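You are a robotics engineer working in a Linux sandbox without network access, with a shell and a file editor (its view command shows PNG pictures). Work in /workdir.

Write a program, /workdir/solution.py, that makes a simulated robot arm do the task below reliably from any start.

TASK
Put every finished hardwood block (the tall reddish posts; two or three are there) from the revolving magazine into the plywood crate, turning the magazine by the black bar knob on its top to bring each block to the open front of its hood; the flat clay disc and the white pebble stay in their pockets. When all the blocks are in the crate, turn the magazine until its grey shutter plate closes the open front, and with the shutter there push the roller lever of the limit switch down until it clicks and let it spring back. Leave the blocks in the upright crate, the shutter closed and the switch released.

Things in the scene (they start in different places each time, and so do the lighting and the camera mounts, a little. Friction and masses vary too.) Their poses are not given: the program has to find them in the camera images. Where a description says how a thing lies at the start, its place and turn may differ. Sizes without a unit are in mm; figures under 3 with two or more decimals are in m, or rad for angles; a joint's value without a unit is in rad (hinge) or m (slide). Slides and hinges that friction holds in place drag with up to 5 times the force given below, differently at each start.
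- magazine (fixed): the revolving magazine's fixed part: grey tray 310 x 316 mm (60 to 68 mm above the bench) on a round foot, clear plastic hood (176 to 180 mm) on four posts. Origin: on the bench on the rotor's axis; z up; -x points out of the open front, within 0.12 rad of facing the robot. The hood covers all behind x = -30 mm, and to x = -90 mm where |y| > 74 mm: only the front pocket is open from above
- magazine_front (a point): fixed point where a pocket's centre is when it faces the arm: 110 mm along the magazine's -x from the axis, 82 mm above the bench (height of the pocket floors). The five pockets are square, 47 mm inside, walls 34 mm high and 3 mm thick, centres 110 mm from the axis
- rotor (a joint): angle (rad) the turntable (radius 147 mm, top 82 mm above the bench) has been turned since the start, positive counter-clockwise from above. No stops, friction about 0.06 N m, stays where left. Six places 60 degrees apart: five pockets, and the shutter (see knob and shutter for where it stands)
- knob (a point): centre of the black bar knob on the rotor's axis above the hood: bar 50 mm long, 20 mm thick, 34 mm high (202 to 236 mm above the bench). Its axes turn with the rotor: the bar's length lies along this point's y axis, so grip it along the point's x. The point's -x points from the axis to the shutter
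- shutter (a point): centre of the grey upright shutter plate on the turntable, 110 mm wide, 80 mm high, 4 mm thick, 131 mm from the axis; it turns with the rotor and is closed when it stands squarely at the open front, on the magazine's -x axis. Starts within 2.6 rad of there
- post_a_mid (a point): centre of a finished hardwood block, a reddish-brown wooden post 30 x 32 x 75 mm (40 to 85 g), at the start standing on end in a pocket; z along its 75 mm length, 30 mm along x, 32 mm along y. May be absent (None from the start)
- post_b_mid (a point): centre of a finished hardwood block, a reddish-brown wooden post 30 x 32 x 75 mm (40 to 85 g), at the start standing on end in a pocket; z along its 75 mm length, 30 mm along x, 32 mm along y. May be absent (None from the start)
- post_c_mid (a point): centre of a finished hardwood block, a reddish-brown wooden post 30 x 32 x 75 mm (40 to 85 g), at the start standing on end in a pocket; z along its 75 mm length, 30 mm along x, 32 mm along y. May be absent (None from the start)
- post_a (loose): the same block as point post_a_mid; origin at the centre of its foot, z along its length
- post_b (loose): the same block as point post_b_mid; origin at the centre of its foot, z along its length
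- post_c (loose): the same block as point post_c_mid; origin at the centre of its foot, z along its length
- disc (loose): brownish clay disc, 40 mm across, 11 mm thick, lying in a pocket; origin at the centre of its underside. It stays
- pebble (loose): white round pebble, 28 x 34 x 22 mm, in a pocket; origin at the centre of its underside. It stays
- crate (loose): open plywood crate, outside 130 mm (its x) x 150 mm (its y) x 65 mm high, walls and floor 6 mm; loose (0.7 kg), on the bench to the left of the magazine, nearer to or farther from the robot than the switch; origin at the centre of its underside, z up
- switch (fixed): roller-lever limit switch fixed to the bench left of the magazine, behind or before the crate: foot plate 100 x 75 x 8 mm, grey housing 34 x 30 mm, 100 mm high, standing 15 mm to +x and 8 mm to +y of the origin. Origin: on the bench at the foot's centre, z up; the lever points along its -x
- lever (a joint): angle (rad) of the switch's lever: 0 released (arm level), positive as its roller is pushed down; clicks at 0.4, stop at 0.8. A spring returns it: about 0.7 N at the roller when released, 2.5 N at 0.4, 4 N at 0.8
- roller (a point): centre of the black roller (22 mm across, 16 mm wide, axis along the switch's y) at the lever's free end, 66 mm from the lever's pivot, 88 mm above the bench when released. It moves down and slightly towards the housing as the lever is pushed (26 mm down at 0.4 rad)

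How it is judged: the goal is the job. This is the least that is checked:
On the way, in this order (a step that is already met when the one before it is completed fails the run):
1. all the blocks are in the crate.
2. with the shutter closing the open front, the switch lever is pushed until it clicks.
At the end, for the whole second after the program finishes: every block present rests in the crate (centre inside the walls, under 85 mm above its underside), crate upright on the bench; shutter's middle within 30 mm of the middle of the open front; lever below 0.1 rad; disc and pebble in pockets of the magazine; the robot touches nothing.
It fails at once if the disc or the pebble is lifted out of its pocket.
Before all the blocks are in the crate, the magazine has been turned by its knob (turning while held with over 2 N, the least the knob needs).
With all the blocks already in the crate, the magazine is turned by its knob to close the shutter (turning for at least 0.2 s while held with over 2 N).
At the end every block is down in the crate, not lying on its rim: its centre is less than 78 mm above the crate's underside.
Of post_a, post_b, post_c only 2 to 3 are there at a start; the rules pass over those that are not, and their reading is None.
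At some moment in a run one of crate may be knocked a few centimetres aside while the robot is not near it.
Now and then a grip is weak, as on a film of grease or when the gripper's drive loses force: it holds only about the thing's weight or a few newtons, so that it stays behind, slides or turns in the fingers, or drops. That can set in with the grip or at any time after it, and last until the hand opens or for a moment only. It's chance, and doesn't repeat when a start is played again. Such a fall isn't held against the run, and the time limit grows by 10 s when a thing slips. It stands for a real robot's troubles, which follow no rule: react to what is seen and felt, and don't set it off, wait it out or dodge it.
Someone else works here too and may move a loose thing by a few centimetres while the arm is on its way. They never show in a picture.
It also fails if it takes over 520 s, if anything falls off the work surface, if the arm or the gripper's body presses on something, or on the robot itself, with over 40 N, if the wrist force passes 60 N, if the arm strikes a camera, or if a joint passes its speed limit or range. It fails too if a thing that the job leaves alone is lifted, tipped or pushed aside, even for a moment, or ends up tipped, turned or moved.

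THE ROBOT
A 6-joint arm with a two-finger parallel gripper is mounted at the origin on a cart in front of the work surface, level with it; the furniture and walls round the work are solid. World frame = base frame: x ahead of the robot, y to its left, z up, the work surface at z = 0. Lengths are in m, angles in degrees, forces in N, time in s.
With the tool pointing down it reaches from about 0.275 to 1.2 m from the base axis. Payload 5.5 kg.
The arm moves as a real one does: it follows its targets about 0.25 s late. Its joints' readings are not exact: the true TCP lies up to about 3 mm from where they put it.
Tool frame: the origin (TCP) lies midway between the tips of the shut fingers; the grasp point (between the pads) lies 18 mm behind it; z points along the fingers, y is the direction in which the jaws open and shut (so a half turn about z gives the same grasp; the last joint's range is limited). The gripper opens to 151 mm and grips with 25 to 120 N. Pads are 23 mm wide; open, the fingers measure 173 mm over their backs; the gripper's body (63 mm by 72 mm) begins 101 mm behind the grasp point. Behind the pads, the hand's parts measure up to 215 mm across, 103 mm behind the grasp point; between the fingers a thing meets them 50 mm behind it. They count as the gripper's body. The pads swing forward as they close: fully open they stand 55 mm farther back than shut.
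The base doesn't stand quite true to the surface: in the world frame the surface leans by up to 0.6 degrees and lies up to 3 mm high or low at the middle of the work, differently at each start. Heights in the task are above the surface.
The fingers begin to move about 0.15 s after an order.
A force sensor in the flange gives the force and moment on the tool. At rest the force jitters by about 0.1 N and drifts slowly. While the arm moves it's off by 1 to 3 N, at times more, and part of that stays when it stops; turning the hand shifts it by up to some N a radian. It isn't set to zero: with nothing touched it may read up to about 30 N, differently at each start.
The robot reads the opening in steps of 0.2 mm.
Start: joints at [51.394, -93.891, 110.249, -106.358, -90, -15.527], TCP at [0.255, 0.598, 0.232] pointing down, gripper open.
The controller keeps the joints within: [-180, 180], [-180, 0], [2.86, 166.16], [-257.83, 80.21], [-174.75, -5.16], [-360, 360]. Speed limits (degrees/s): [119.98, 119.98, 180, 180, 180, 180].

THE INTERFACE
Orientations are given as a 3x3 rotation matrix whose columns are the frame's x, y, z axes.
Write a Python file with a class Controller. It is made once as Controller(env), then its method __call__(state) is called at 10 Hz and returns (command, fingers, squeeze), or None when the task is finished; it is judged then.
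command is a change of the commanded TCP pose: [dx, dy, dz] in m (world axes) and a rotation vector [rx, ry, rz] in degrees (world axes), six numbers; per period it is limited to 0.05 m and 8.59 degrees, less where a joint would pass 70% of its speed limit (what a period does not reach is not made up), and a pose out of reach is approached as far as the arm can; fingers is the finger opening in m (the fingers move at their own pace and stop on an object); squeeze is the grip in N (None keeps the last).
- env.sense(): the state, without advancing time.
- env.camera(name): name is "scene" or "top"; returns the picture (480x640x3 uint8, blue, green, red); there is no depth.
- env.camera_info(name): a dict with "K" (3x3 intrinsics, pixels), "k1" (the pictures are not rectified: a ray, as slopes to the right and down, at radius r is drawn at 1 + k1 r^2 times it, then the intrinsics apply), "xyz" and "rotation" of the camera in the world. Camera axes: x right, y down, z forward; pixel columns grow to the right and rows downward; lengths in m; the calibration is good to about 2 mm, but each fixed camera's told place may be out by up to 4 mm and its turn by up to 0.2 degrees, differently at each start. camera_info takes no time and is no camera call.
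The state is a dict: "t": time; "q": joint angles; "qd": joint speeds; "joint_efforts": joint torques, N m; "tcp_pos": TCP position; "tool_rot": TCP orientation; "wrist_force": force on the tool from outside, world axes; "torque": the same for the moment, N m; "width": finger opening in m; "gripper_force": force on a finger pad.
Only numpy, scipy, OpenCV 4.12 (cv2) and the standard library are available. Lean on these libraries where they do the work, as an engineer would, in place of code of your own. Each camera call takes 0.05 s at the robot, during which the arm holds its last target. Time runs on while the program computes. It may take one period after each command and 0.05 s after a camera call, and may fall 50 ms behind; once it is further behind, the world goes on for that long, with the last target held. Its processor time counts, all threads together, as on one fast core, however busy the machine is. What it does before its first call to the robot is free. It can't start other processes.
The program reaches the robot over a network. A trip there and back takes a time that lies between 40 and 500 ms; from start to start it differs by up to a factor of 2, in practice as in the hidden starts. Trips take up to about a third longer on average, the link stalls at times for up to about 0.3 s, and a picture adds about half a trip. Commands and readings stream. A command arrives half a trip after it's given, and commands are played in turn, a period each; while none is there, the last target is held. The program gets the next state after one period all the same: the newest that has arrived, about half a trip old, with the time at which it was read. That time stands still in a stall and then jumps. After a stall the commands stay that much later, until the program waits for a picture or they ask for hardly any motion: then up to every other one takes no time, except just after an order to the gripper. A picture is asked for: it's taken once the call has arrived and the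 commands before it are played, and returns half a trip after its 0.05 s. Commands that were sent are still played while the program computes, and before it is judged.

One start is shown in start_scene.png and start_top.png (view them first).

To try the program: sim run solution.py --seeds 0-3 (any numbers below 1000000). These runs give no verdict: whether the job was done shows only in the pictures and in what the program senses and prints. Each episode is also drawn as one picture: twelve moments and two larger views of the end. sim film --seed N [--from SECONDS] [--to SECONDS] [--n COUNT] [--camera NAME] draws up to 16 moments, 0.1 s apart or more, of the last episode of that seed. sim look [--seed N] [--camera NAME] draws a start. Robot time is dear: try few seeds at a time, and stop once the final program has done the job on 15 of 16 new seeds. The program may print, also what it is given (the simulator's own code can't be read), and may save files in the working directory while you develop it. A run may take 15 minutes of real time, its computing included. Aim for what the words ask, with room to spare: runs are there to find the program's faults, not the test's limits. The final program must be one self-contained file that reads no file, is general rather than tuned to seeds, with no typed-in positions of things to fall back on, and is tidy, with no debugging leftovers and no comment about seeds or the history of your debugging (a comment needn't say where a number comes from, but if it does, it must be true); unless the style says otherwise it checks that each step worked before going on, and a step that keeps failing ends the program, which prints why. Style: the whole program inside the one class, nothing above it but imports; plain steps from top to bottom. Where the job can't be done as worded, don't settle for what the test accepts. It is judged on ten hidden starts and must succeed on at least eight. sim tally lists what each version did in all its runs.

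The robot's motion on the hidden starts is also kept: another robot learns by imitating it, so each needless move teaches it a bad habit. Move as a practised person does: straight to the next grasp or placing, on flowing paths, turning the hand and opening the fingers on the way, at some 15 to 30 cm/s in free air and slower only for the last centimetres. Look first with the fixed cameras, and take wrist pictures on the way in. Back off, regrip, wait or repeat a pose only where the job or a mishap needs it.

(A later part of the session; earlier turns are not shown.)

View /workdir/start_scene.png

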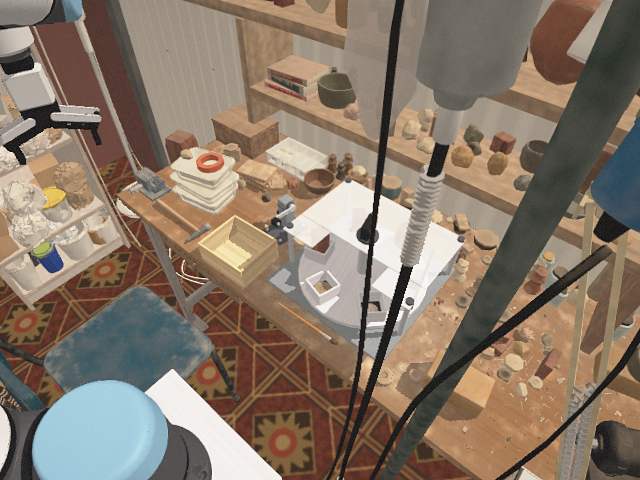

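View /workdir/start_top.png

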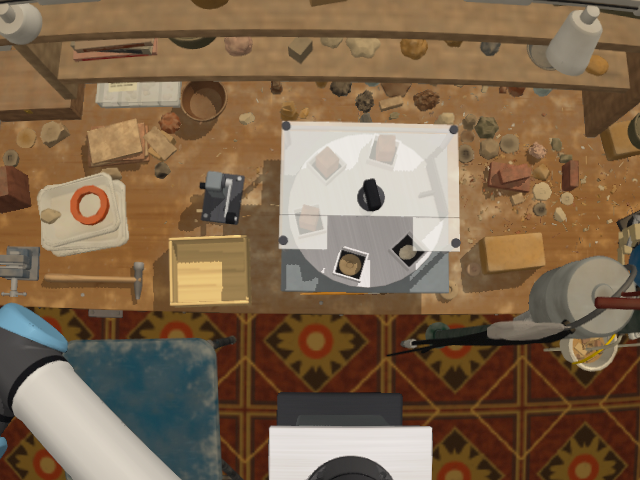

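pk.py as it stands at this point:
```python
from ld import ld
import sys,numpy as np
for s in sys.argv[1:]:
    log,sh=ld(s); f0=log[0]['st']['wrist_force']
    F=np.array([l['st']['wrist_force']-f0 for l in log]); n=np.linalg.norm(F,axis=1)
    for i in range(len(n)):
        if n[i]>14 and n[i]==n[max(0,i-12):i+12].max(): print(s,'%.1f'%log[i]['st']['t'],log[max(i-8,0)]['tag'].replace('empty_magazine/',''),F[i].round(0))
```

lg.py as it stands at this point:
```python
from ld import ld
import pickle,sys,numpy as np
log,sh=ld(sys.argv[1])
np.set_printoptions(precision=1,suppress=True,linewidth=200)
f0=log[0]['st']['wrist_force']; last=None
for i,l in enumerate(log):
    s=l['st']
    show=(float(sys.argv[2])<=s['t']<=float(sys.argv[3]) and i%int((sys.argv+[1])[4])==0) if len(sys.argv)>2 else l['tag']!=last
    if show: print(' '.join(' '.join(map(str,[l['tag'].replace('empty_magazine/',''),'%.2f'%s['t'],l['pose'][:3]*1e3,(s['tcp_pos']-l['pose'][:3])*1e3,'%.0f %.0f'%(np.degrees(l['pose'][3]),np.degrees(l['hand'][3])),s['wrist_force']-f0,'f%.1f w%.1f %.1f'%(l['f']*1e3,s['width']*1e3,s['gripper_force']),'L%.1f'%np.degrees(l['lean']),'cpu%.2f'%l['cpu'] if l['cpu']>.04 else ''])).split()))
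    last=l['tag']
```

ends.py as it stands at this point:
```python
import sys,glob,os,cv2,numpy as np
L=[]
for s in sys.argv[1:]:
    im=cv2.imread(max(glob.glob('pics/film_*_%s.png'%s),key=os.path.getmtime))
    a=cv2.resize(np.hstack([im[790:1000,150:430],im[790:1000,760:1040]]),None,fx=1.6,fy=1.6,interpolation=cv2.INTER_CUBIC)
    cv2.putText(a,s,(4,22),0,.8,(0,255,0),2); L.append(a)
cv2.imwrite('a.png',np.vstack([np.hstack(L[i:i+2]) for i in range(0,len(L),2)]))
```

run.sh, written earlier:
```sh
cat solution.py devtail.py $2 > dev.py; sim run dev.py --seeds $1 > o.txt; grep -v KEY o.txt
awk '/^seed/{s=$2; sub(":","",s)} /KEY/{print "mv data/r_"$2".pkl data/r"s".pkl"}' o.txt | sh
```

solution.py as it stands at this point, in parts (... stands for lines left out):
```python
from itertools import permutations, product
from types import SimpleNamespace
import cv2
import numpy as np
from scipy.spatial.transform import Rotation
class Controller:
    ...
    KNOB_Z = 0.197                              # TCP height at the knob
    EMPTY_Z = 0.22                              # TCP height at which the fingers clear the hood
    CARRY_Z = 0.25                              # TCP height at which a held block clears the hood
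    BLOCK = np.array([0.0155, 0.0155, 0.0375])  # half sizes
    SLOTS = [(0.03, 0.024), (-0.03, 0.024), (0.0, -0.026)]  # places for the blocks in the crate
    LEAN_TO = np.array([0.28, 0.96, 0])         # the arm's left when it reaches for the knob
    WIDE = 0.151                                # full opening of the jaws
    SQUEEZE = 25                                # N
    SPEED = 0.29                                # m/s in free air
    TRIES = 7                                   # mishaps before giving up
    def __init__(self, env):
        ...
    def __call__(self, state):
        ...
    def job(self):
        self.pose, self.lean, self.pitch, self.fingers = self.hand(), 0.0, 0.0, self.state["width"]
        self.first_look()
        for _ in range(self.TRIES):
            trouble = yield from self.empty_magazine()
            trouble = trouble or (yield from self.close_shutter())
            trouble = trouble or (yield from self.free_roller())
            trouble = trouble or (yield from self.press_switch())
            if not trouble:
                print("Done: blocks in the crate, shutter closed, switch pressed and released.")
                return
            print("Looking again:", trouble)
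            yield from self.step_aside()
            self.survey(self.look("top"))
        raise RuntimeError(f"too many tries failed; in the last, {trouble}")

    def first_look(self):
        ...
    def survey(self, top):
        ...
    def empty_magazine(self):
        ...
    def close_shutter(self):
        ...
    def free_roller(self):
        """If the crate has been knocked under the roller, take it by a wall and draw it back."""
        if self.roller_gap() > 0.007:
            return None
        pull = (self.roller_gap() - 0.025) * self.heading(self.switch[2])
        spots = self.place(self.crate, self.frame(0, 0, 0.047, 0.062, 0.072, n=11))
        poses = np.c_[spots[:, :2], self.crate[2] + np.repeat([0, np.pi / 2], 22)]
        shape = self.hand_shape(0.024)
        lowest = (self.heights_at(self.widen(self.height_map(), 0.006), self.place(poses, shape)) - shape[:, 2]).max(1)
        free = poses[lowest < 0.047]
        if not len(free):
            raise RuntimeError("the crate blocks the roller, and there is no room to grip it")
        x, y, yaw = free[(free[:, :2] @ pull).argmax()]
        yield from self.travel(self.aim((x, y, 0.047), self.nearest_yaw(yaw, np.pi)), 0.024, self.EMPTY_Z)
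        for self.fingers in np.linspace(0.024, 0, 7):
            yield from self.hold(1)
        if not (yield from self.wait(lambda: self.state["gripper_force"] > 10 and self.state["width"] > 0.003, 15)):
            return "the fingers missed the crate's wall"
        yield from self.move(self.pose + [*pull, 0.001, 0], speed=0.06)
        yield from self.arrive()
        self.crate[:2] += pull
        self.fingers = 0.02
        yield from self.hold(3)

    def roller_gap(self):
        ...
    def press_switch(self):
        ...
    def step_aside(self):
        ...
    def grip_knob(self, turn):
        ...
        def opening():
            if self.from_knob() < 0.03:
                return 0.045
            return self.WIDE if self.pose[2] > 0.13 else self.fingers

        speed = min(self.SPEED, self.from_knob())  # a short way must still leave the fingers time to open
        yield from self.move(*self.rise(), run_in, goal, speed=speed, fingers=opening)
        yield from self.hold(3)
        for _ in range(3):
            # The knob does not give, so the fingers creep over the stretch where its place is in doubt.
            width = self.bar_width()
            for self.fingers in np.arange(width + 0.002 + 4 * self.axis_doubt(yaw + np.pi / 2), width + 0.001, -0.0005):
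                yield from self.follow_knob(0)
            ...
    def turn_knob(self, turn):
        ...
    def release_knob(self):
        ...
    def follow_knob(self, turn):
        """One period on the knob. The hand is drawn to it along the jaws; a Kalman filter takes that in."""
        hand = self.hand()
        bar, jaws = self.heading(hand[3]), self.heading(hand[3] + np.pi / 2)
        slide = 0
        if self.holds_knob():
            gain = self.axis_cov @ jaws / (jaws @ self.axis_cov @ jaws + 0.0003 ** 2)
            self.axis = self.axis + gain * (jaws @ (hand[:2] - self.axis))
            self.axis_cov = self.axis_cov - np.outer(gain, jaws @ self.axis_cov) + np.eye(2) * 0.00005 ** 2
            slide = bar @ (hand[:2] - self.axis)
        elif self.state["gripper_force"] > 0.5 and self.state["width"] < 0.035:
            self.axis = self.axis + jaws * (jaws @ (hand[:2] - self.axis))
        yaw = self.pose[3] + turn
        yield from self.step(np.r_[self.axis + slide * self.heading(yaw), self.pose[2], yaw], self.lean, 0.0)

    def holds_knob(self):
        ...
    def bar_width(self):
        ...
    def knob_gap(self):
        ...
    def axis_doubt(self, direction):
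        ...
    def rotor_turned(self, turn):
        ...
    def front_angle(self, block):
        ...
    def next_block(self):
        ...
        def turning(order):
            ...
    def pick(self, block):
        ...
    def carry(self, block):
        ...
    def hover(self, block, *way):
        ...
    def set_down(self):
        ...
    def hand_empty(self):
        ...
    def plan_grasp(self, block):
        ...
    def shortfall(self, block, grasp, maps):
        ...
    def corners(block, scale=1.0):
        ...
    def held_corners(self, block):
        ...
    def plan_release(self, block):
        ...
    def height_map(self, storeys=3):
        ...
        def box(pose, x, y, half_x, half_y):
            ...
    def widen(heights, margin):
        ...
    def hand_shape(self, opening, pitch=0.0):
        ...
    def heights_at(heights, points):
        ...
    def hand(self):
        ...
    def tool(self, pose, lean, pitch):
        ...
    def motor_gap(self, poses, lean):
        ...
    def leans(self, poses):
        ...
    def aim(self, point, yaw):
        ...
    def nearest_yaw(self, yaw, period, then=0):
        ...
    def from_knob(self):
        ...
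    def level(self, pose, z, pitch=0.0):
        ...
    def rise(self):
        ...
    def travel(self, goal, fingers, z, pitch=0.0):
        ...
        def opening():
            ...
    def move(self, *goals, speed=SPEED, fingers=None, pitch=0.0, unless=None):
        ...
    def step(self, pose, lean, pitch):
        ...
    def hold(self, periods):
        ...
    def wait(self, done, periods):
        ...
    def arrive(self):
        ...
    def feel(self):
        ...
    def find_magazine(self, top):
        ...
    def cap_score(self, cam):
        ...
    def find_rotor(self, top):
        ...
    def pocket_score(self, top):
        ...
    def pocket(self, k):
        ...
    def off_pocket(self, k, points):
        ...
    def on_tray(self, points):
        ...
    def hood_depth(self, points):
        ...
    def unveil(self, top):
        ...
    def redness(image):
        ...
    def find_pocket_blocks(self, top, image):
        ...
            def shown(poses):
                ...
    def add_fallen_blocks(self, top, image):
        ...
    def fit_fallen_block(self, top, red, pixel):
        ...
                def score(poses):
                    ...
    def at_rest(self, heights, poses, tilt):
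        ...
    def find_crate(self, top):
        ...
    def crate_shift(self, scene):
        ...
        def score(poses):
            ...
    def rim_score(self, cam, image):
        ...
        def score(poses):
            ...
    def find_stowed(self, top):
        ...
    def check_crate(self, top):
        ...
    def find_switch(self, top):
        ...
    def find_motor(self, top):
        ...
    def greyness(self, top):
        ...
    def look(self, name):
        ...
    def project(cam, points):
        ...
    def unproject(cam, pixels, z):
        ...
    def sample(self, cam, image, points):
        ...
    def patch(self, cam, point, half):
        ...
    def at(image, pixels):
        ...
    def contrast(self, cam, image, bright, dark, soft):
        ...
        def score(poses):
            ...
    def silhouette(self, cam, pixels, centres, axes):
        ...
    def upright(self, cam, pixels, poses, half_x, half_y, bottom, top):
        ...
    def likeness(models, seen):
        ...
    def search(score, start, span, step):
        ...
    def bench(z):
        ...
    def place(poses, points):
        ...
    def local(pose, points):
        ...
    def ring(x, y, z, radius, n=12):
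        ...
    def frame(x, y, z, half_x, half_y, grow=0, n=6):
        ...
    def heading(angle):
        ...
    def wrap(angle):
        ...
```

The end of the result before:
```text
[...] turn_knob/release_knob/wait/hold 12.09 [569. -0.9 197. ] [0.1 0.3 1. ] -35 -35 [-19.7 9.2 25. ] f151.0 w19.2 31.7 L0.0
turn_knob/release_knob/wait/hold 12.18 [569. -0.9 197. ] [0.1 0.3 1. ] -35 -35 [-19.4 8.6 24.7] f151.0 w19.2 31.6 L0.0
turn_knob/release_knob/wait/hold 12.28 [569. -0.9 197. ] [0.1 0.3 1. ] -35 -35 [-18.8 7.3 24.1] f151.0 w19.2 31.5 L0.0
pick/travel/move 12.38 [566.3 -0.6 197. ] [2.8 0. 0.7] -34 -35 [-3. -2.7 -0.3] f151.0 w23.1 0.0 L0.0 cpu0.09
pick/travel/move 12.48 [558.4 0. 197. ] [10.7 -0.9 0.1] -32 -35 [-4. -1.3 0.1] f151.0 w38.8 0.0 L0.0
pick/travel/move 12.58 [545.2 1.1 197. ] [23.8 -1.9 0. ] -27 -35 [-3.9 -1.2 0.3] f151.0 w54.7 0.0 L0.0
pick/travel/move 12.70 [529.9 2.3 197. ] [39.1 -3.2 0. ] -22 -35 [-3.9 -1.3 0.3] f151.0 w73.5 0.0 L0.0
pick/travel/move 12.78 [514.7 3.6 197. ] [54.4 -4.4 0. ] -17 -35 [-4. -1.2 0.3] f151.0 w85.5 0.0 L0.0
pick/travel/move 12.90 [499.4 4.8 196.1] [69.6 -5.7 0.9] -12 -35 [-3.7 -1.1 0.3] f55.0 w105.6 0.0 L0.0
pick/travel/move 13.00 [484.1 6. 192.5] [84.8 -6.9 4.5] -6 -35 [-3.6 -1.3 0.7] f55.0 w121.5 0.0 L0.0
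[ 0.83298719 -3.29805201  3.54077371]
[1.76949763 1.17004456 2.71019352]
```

```bash
cd /workdir && python3 - <<'E'
s=open('solution.py').read()
def rep(a,b):
    global s
    assert s.count(a)==1,a
    s=s.replace(a,b)
rep('''            width = self.bar_width()
            for self.fingers in np.arange(width + 0.002 + 4 * self.axis_doubt(yaw + np.pi / 2), width + 0.001, -0.0005):
''','''            doubt = self.axis_doubt(yaw + np.pi / 2)
            for self.fingers in self.bar_width() + np.arange(0.002 + 4.5 * doubt, 0.001 - 0.6 * doubt, -0.0005):
''')
rep('''        slide = 0
        if self.holds_knob():
''','''        slide, z = 0, self.pose[2]
        if self.holds_knob():
''')
rep('''            slide = bar @ (hand[:2] - self.axis)
        elif self.state["gripper_force"] > 0.5 and self.state["width"] < 0.035:
            self.axis = self.axis + jaws * (jaws @ (hand[:2] - self.axis))
''','''            slide, z = bar @ (hand[:2] - self.axis), hand[2]
        elif self.state["gripper_force"] > 0.5 and self.state["width"] < 0.04:
            # A sideways push means that only one finger touches: the bar's middle is half the gap that way.
            push = jaws @ (self.state["wrist_force"] - self.idle_force)[:2]
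            side = np.sign(push) * (abs(push) > 2)
            self.axis = self.axis + jaws * (jaws @ (hand[:2] - self.axis) + side * self.knob_gap() / 2)
        else:
            self.idle_force = self.state["wrist_force"]
''')
rep("self.heading(yaw), self.pose[2], yaw], self.lean, 0.0)","self.heading(yaw), z, yaw], self.lean, 0.0)")
rep('''self.state["width"]
        self.first_look()
''','''self.state["width"]
        self.idle_force = self.state["wrist_force"]
        self.first_look()
''')
open('solution.py','w').write(s)
E
sh run.sh 104,105; python3 pk.py 104 105; python3 lg.py 105 6.5 12 2; python3 lg.py 104 5 13 2
```

```text
seed 104: ran (57.76 s, 0.78 s of it while the program computed)
  peaks (forces smoothed over 0.04 s; joint_speed as a share of its limit): {'wrist_N': 16.45, 'joint_speed': 0.4}; upsets: ['crate knocked at 31.8 s']
  printed:
    The crate has moved; following it.
    Done: blocks in the crate, shutter closed, switch pressed and released.
    felt-seen [ 6.  -1.2] felt-top [ 6.2 -2.2] maxlean 0.0 n 2
seed 105: ran (54.43 s, 0.61 s of it while the program computed)
  peaks (forces smoothed over 0.04 s; joint_speed as a share of its limit): {'wrist_N': 25.69, 'joint_speed': 0.4}; upsets: ['crate was moved 29 mm at 17.1 s', 'crate knocked at 52.6 s']
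  printed:
    The crate has moved; following it.
    Done: blocks in the crate, shutter closed, switch pressed and released.
    felt-seen [-1.6 -5.1] felt-top [-2.1 -7.5] maxlean 0.6 n 2
seed 104 drawn, picture: /workdir/pics/film_83_104.png
seed 105 drawn, picture: /workdir/pics/film_83_105.png
2 run
104 6.7 grip_knob/follow_knob [13. -6. -8.]
105 7.4 grip_knob/follow_knob [-22.  -1.  16.]
105 9.6 turn_knob/follow_knob [-16.  -2.   8.]
grip_knob/follow_knob 6.51 [556. -18.9 197. ] [ 0. -0. -0.] 102 102 [-3.6 -0.1 0.1] f24.2 w27.3 0.0 L0.0
grip_knob/follow_knob 6.70 [556. -18.9 197. ] [ 0. -0. -0.] 102 102 [-3.5 -0.2 0. ] f23.2 w26.1 0.0 L0.0
grip_knob/follow_knob 6.90 [555.9 -18.9 197. ] [-0. -0. 0.] 102 102 [-5.5 -0.4 2.1] f22.2 w25.2 1.1 L0.0
grip_knob/follow_knob 7.09 [553.6 -19.4 197. ] [2.1 0.4 0.1] 102 102 [-11.5 -0.6 7.1] f21.2 w24.3 3.9 L0.0
grip_knob/follow_knob 7.27 [553.7 -19.3 197. ] [1.7 0.3 0.1] 102 102 [-18.4 -1. 13.1] f20.2 w23.6 7.4 L0.0
grip_knob/follow_knob 7.52 [553.8 -19.3 197. ] [1.1 0.2 0.2] 102 102 [-18.1 -0.5 13.2] f19.2 w22.4 7.3 L0.0
grip_knob/follow_knob 7.72 [553.5 -19.4 197. ] [0.6 0.1 0.1] 102 102 [-7.4 -0.6 3.8] f0.0 w21.3 2.1 L0.0
grip_knob/follow_knob 7.92 [553.6 -19.4 197.1] [-0. -0. 0.] 102 102 [-8.6 -0.8 4.8] f0.0 w20.3 2.6 L0.0
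turn_knob/follow_knob 8.12 [553.6 -19.4 197.2] [-0. -0. 0.] 103 102 [-10.2 -0.1 7.3] f18.6 w19.6 14.5 L0.0
turn_knob/follow_knob 8.31 [553.6 -19.4 197.2] [-0. -0. 0.] 106 102 [-8.1 0.2 6.3] f18.6 w19.4 24.2 L0.0
turn_knob/follow_knob 8.48 [553.5 -19.4 197.2] [-0. -0. 0.] 109 102 [-7. 0.6 5.1] f18.6 w19.4 24.3 L0.0
turn_knob/follow_knob 8.70 [553.5 -19.4 197.3] [-0. -0. 0.] 111 103 [-7.3 0.3 4.4] f18.6 w19.4 24.4 L0.0
turn_knob/follow_knob 8.91 [553.4 -19.5 197.3] [-0. 0. 0.] 114 105 [-9.1 0.6 5.6] f18.6 w19.4 24.6 L0.0
turn_knob/follow_knob 9.10 [553. -19.6 197.3] [0.2 0.1 0. ] 117 107 [-11.4 -1.1 6.8] f18.6 w19.4 24.9 L0.0
turn_knob/follow_knob 9.29 [552.7 -19.7 197.3] [0.4 0.2 0. ] 121 109 [-14.5 -1.5 8.2] f18.6 w19.4 25.2 L0.0
turn_knob/follow_knob 9.51 [552.3 -19.9 197.3] [0.5 0.3 0. ] 126 112 [-15.7 -1.7 8.8] f18.6 w19.4 25.4 L0.0
turn_knob/follow_knob 9.72 [551.8 -20.3 197.3] [0.8 0.5 0. ] 133 116 [-15.4 -1.9 8.8] f18.6 w19.4 25.3 L0.0
turn_knob/follow_knob 9.88 [551.3 -20.7 197.3] [1.1 0.9 0. ] 141 118 [-14.5 -2.7 7.8] f18.6 w19.4 25.1 L0.0
turn_knob/follow_knob 10.12 [550.8 -21.3 197.3] [1.1 1.3 0. ] 150 124 [-14.8 -3.5 7.2] f18.6 w19.4 25.1 L0.0
turn_knob/follow_knob 10.27 [550.7 -21.4 197.3] [1. 1.2 0. ] 150 128 [-14.8 -3.5 7. ] f18.6 w19.4 25.1 L0.0
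turn_knob/follow_knob 10.43 [550.6 -21.5 197.3] [0.7 0.9 0. ] 150 134 [-14.3 -3.7 6.3] f18.6 w19.4 25.0 L0.0
turn_knob/follow_knob 10.65 [550.5 -21.5 197.3] [0.3 0.4 0. ] 150 143 [-14.5 -6.1 4.7] f18.6 w19.4 24.9 L0.0
turn_knob/release_knob/hold 10.91 [550.5 -21.5 197.3] [-0. 0. -0.] 150 148 [-12.1 -5.6 3.9] f151.0 w19.4 24.6 L0.0
turn_knob/release_knob/hold 11.11 [550.5 -21.5 197.3] [-0.1 -0.1 0. ] 150 149 [-10.4 -5.1 3.1] f151.0 w19.4 24.5 L0.0
turn_knob/release_knob/wait/hold 11.12 [550.5 -21.5 197.3] [-0.1 -0. -0. ] 150 150 [-10.5 -5. 3.1] f151.0 w19.4 24.5 L0.0
pick/travel/move 11.51 [548.2 -21.6 197.3] [ 2.3 0. -0. ] 151 150 [-6.5 -3.8 0.2] f151.0 w29.6 0.0 L0.1 cpu0.09
pick/travel/move 11.72 [530.3 -21.9 197.2] [20.3 0.4 0.1] 158 150 [-6.6 -3.5 0.6] f151.0 w63.1 0.0 L0.4
pick/travel/move 11.85 [504.1 -22.4 197.2] [46.4 0.9 0.1] 168 150 [-6.4 -3.6 0.3] f151.0 w84.3 0.0 L0.5
grip_knob/follow_knob 5.02 [564.7 -0.5 197. ] [-3.6 7.5 0.1] 59 59 [-0. -0.6 -0.6] f33.2 w101.6 0.0 L0.0
grip_knob/follow_knob 5.22 [564.7 -0.5 197. ] [-0.9 1.9 0. ] 59 59 [-0.2 -0.1 -0.3] f32.2 w65.8 0.0 L0.0
grip_knob/follow_knob 5.40 [564.7 -0.5 197. ] [-0.2 0.5 0. ] 59 59 [ 0.1 -0.2 0.2] f31.2 w42.5 0.0 L0.0
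grip_knob/follow_knob 5.61 [564.7 -0.5 197. ] [-0. 0.1 0. ] 59 59 [-0.2 -0. 0.3] f30.2 w33.7 0.0 L0.0
grip_knob/follow_knob 5.83 [564.7 -0.5 197. ] [0. 0. 0.] 59 59 [0. 0.1 0.6] f29.2 w32.8 0.0 L0.0
grip_knob/follow_knob 5.99 [564.7 -0.5 197. ] [0. 0. 0.] 59 59 [-0. 0.3 0.3] f28.2 w31.9 0.0 L0.0
grip_knob/follow_knob 6.19 [569.5 -3.4 197. ] [-4.7 2.8 0.1] 59 59 [ 4.3 -2.2 -1.3] f27.2 w31.0 2.5 L0.0
grip_knob/follow_knob 6.36 [569.5 -3.4 197. ] [-4.4 2.6 0.2] 59 59 [ 6. -2.6 -3.3] f26.2 w30.3 3.3 L0.0
grip_knob/follow_knob 6.58 [569.3 -3.3 197. ] [-4. 2.4 0.3] 59 59 [10.2 -4.6 -5.4] f25.2 w29.3 5.6 L0.0
grip_knob/follow_knob 6.81 [569.3 -3.3 197. ] [-2.8 1.7 0.3] 59 59 [-0.4 -0. 0.6] f24.2 w27.7 0.0 L0.0
grip_knob/follow_knob 7.02 [569.3 -3.3 197. ] [-0.8 0.5 0. ] 59 59 [-0.9 -0.3 0.2] f23.2 w26.8 0.0 L0.0
grip_knob/follow_knob 7.20 [569.3 -3.3 197. ] [-0.1 0.1 0. ] 59 59 [-1. -0.4 -0.1] f22.2 w25.9 0.0 L0.0
grip_knob/follow_knob 7.42 [569.3 -3.3 197. ] [ 0. -0. 0.] 59 59 [-1.1 -0.4 0.2] f21.2 w24.7 0.0 L0.0
grip_knob/follow_knob 7.62 [569.3 -3.3 197. ] [ 0. -0. 0.] 59 59 [-1.4 -0.2 -0.3] f20.2 w23.8 0.0 L0.0
grip_knob/follow_knob 7.79 [569.3 -3.3 197. ] [ 0. -0. 0.] 59 59 [-0.9 -0.5 0. ] f19.2 w22.9 0.0 L0.0
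grip_knob/follow_knob 7.99 [569.3 -3.3 197. ] [0. 0. 0.] 59 59 [-0.8 -0.3 0.1] f0.0 w21.9 0.0 L0.0
grip_knob/follow_knob 8.20 [569.3 -3.3 197. ] [0. 0. 0.] 59 59 [ 0.2 -0.8 0.3] f0.0 w20.8 0.6 L0.0
grip_knob/follow_knob 8.42 [569.5 -3.4 197.1] [ 0. -0. 0.] 59 59 [ 2.2 -2. -1.6] f0.0 w19.9 7.2 L0.0
turn_knob/follow_knob 8.61 [569.5 -3.4 197.2] [ 0. -0. 0.] 56 59 [ 2.1 -2.1 0.9] f18.6 w19.4 21.6 L0.0
turn_knob/follow_knob 8.80 [569.5 -3.4 197.3] [ 0. -0. 0.] 54 59 [ 2. -2.1 0.8] f18.6 w19.2 25.1 L0.0
turn_knob/follow_knob 9.00 [569.6 -3.4 197.3] [ 0. -0. 0.] 51 59 [ 0.3 -1.4 2.1] f18.6 w19.2 25.4 L0.0
turn_knob/follow_knob 9.21 [569.6 -3.5 197.3] [ 0. -0. 0.] 48 59 [-0.1 -1.2 2.3] f18.6 w19.2 25.5 L0.0
turn_knob/follow_knob 9.40 [569.6 -3.4 197.3] [-0. 0. 0.] 46 57 [-0.8 -0.7 1.6] f18.6 w19.2 25.6 L0.0
turn_knob/follow_knob 9.57 [569.5 -3.4 197.3] [ 0. -0. 0.] 43 55 [-2. -0.6 1.8] f18.6 w19.2 25.7 L0.0
turn_knob/follow_knob 9.82 [569.4 -3.3 197.3] [ 0.1 -0.1 0. ] 39 52 [-2.8 0.4 2.6] f18.6 w19.2 26.0 L0.0
turn_knob/follow_knob 10.00 [569.2 -3.1 197.3] [ 0.1 -0.2 0. ] 34 49 [-4.5 0.5 4.2] f18.6 w19.2 26.2 L0.0
turn_knob/follow_knob 10.14 [569.1 -3. 197.3] [ 0.2 -0.3 0. ] 27 47 [-5.3 1.4 5.1] f18.6 w19.2 26.4 L0.0
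turn_knob/follow_knob 10.38 [569. -2.7 197.3] [ 0.3 -0.4 0. ] 20 44 [-4.3 2.3 5.2] f18.6 w19.2 26.5 L0.0
turn_knob/follow_knob 10.62 [568.9 -2.3 197.3] [ 0.3 -0.7 0. ] 10 39 [-4.2 2.5 4.5] f18.6 w19.2 26.6 L0.0
turn_knob/follow_knob 10.82 [568.8 -1.8 197.3] [ 0.3 -1. 0. ] -4 35 [-4.9 3. 4.4] f18.6 w19.2 26.6 L0.0
turn_knob/follow_knob 11.01 [568.8 -1.3 197.3] [ 0.1 -1.4 0. ] -18 29 [-4.9 2.9 4.5] f18.6 w19.2 26.8 L0.0
turn_knob/follow_knob 11.16 [568.9 -0.8 197.3] [-0.1 -1.7 0. ] -30 23 [-5.1 2.6 4.6] f18.6 w19.2 26.8 L0.0
turn_knob/follow_knob 11.43 [569. -0.6 197.3] [-0.3 -1.5 0. ] -35 11 [-5.5 2.8 3.6] f18.6 w19.2 26.9 L0.0
turn_knob/follow_knob 11.62 [569. -0.5 197.3] [-0.4 -1.1 0. ] -35 -1 [-5.1 1.9 3.6] f18.6 w19.2 26.8 L0.0
turn_knob/follow_knob 11.82 [569. -0.5 197.3] [-0.3 -0.7 0. ] -35 -14 [-5.1 2.6 2.8] f18.6 w19.2 26.7 L0.0
turn_knob/follow_knob 12.02 [569. -0.4 197.3] [-0.2 -0.3 0. ] -35 -26 [-5.8 0.7 2.5] f18.6 w19.2 26.6 L0.0
turn_knob/release_knob/hold 12.20 [569. -0.4 197.3] [-0.1 -0.1 0. ] -35 -32 [-4.5 -0.1 1.5] f151.0 w19.2 26.6 L0.0
turn_knob/release_knob/hold 12.41 [569. -0.4 197.3] [-0. 0. 0.] -35 -34 [-3.9 -0.9 1.6] f151.0 w19.2 26.5 L0.0
turn_knob/release_knob/wait/hold 12.62 [569. -0.4 197.3] [-0. 0. 0.] -35 -35 [-3.5 -0.5 1.1] f151.0 w19.2 26.5 L0.0
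turn_knob/release_knob/wait/hold 12.80 [569. -0.4 197.3] [-0. 0. 0.] -35 -35 [-3.2 -0.6 0.9] f151.0 w19.2 26.4 L0.0
```

```bash
cd /workdir && awk 'length>120' solution.py; cp solution.py v_final3.py; sim run solution.py --seeds 108-111 | grep -v drawn; python3 ends.py 108 109 110 111
```

View /workdir/a.png

```text
seed 108: ran (53.79 s, 0.57 s of it while the program computed)
  peaks (forces smoothed over 0.04 s; joint_speed as a share of its limit): {'wrist_N': 12.14, 'joint_speed': 0.4}; upsets: ['crate was moved 27 mm at 3.1 s', 'crate knocked at 38.5 s']
  printed:
    Done: blocks in the crate, shutter closed, switch pressed and released.
seed 109: ran (56.4 s, 0.53 s of it while the program computed)
  peaks (forces smoothed over 0.04 s; joint_speed as a share of its limit): {'wrist_N': 8.76, 'joint_speed': 0.53}
  printed:
    Done: blocks in the crate, shutter closed, switch pressed and released.
seed 110: ran (53.51 s, 0.58 s of it while the program computed)
  peaks (forces smoothed over 0.04 s; joint_speed as a share of its limit): {'wrist_N': 13.83, 'joint_speed': 0.4}; upsets: ['crate knocked at 43.6 s']
  printed:
    Done: blocks in the crate, shutter closed, switch pressed and released.
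seed 111: ran (50.89 s, 0.54 s of it while the program computed)
  peaks (forces smoothed over 0.04 s; joint_speed as a share of its limit): {'wrist_N': 7.13, 'joint_speed': 0.4}; upsets: ['crate knocked at 26.1 s']
  printed:
    Done: blocks in the crate, shutter closed, switch pressed and released.
4 run
```

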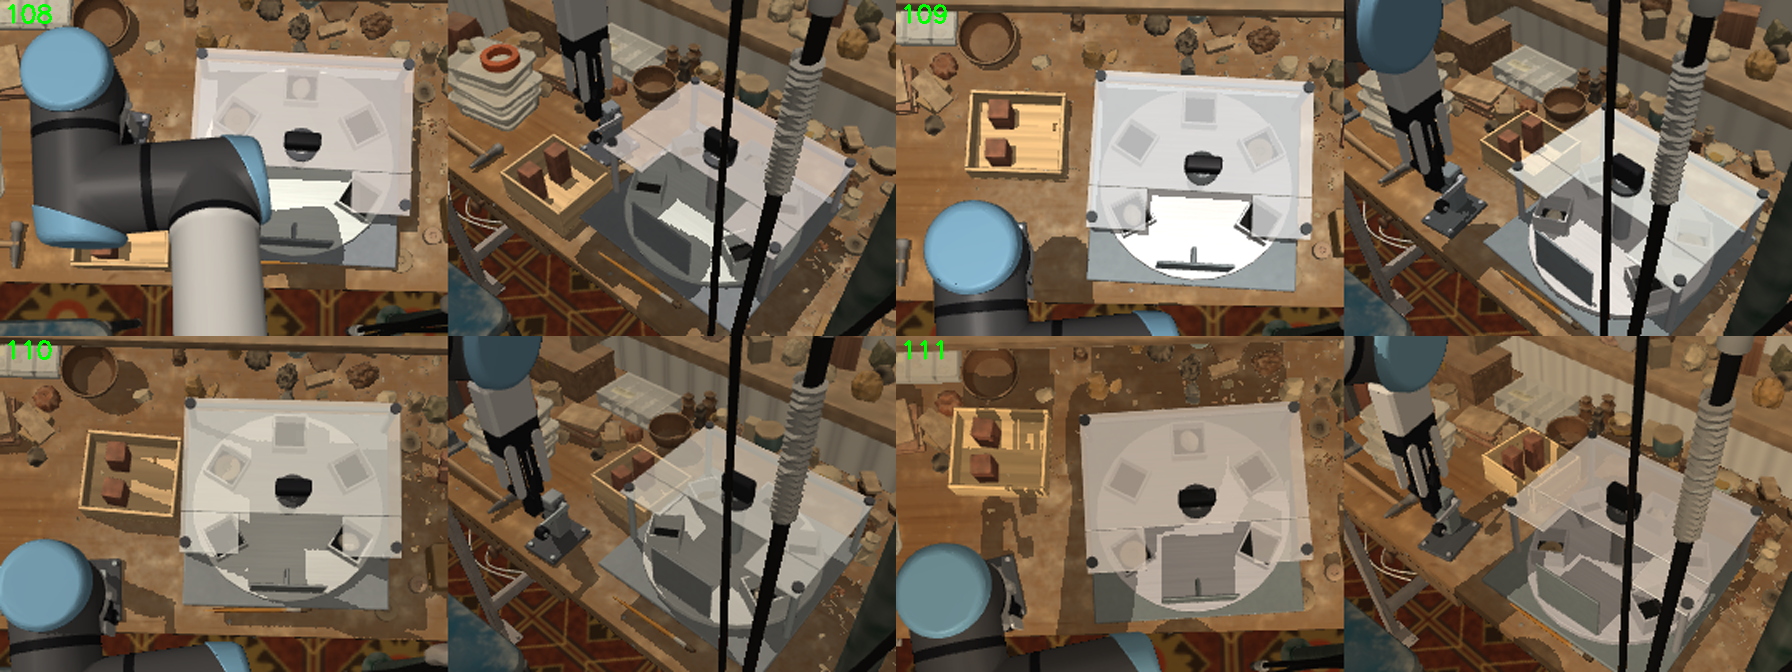

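```bash
cd /workdir && sim run solution.py --seeds 112-115 | grep -v drawn; python3 ends.py 112 113 114 115
```

View /workdir/a.png

```text
seed 112: ran (57.49 s, 0.52 s of it while the program computed)
  peaks (forces smoothed over 0.04 s; joint_speed as a share of its limit): {'wrist_N': 13.7, 'joint_speed': 0.5}; upsets: ['crate knocked at 36.6 s']
  printed:
    Done: blocks in the crate, shutter closed, switch pressed and released.
seed 113: ran (49.52 s, 0.55 s of it while the program computed)
  peaks (forces smoothed over 0.04 s; joint_speed as a share of its limit): {'wrist_N': 12.34, 'joint_speed': 0.4}
  printed:
    Done: blocks in the crate, shutter closed, switch pressed and released.
seed 114: ran (67.75 s, 0.82 s of it while the program computed)
  peaks (forces smoothed over 0.04 s; joint_speed as a share of its limit): {'wrist_N': 29.43, 'joint_speed': 0.4}; upsets: ['crate knocked at 58.4 s']
  printed:
    The grip on the block is weak; gripping again.
    The grip on the block is weak; gripping again.
    Stopped: the crate blocks the roller, and there is no room to grip it
seed 115: ran (51.75 s, 0.54 s of it while the program computed)
  peaks (forces smoothed over 0.04 s; joint_speed as a share of its limit): {'wrist_N': 20.07, 'joint_speed': 0.4}; upsets: ['crate knocked at 9.7 s']
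  printed:
    Done: blocks in the crate, shutter closed, switch pressed and released.
4 run
```

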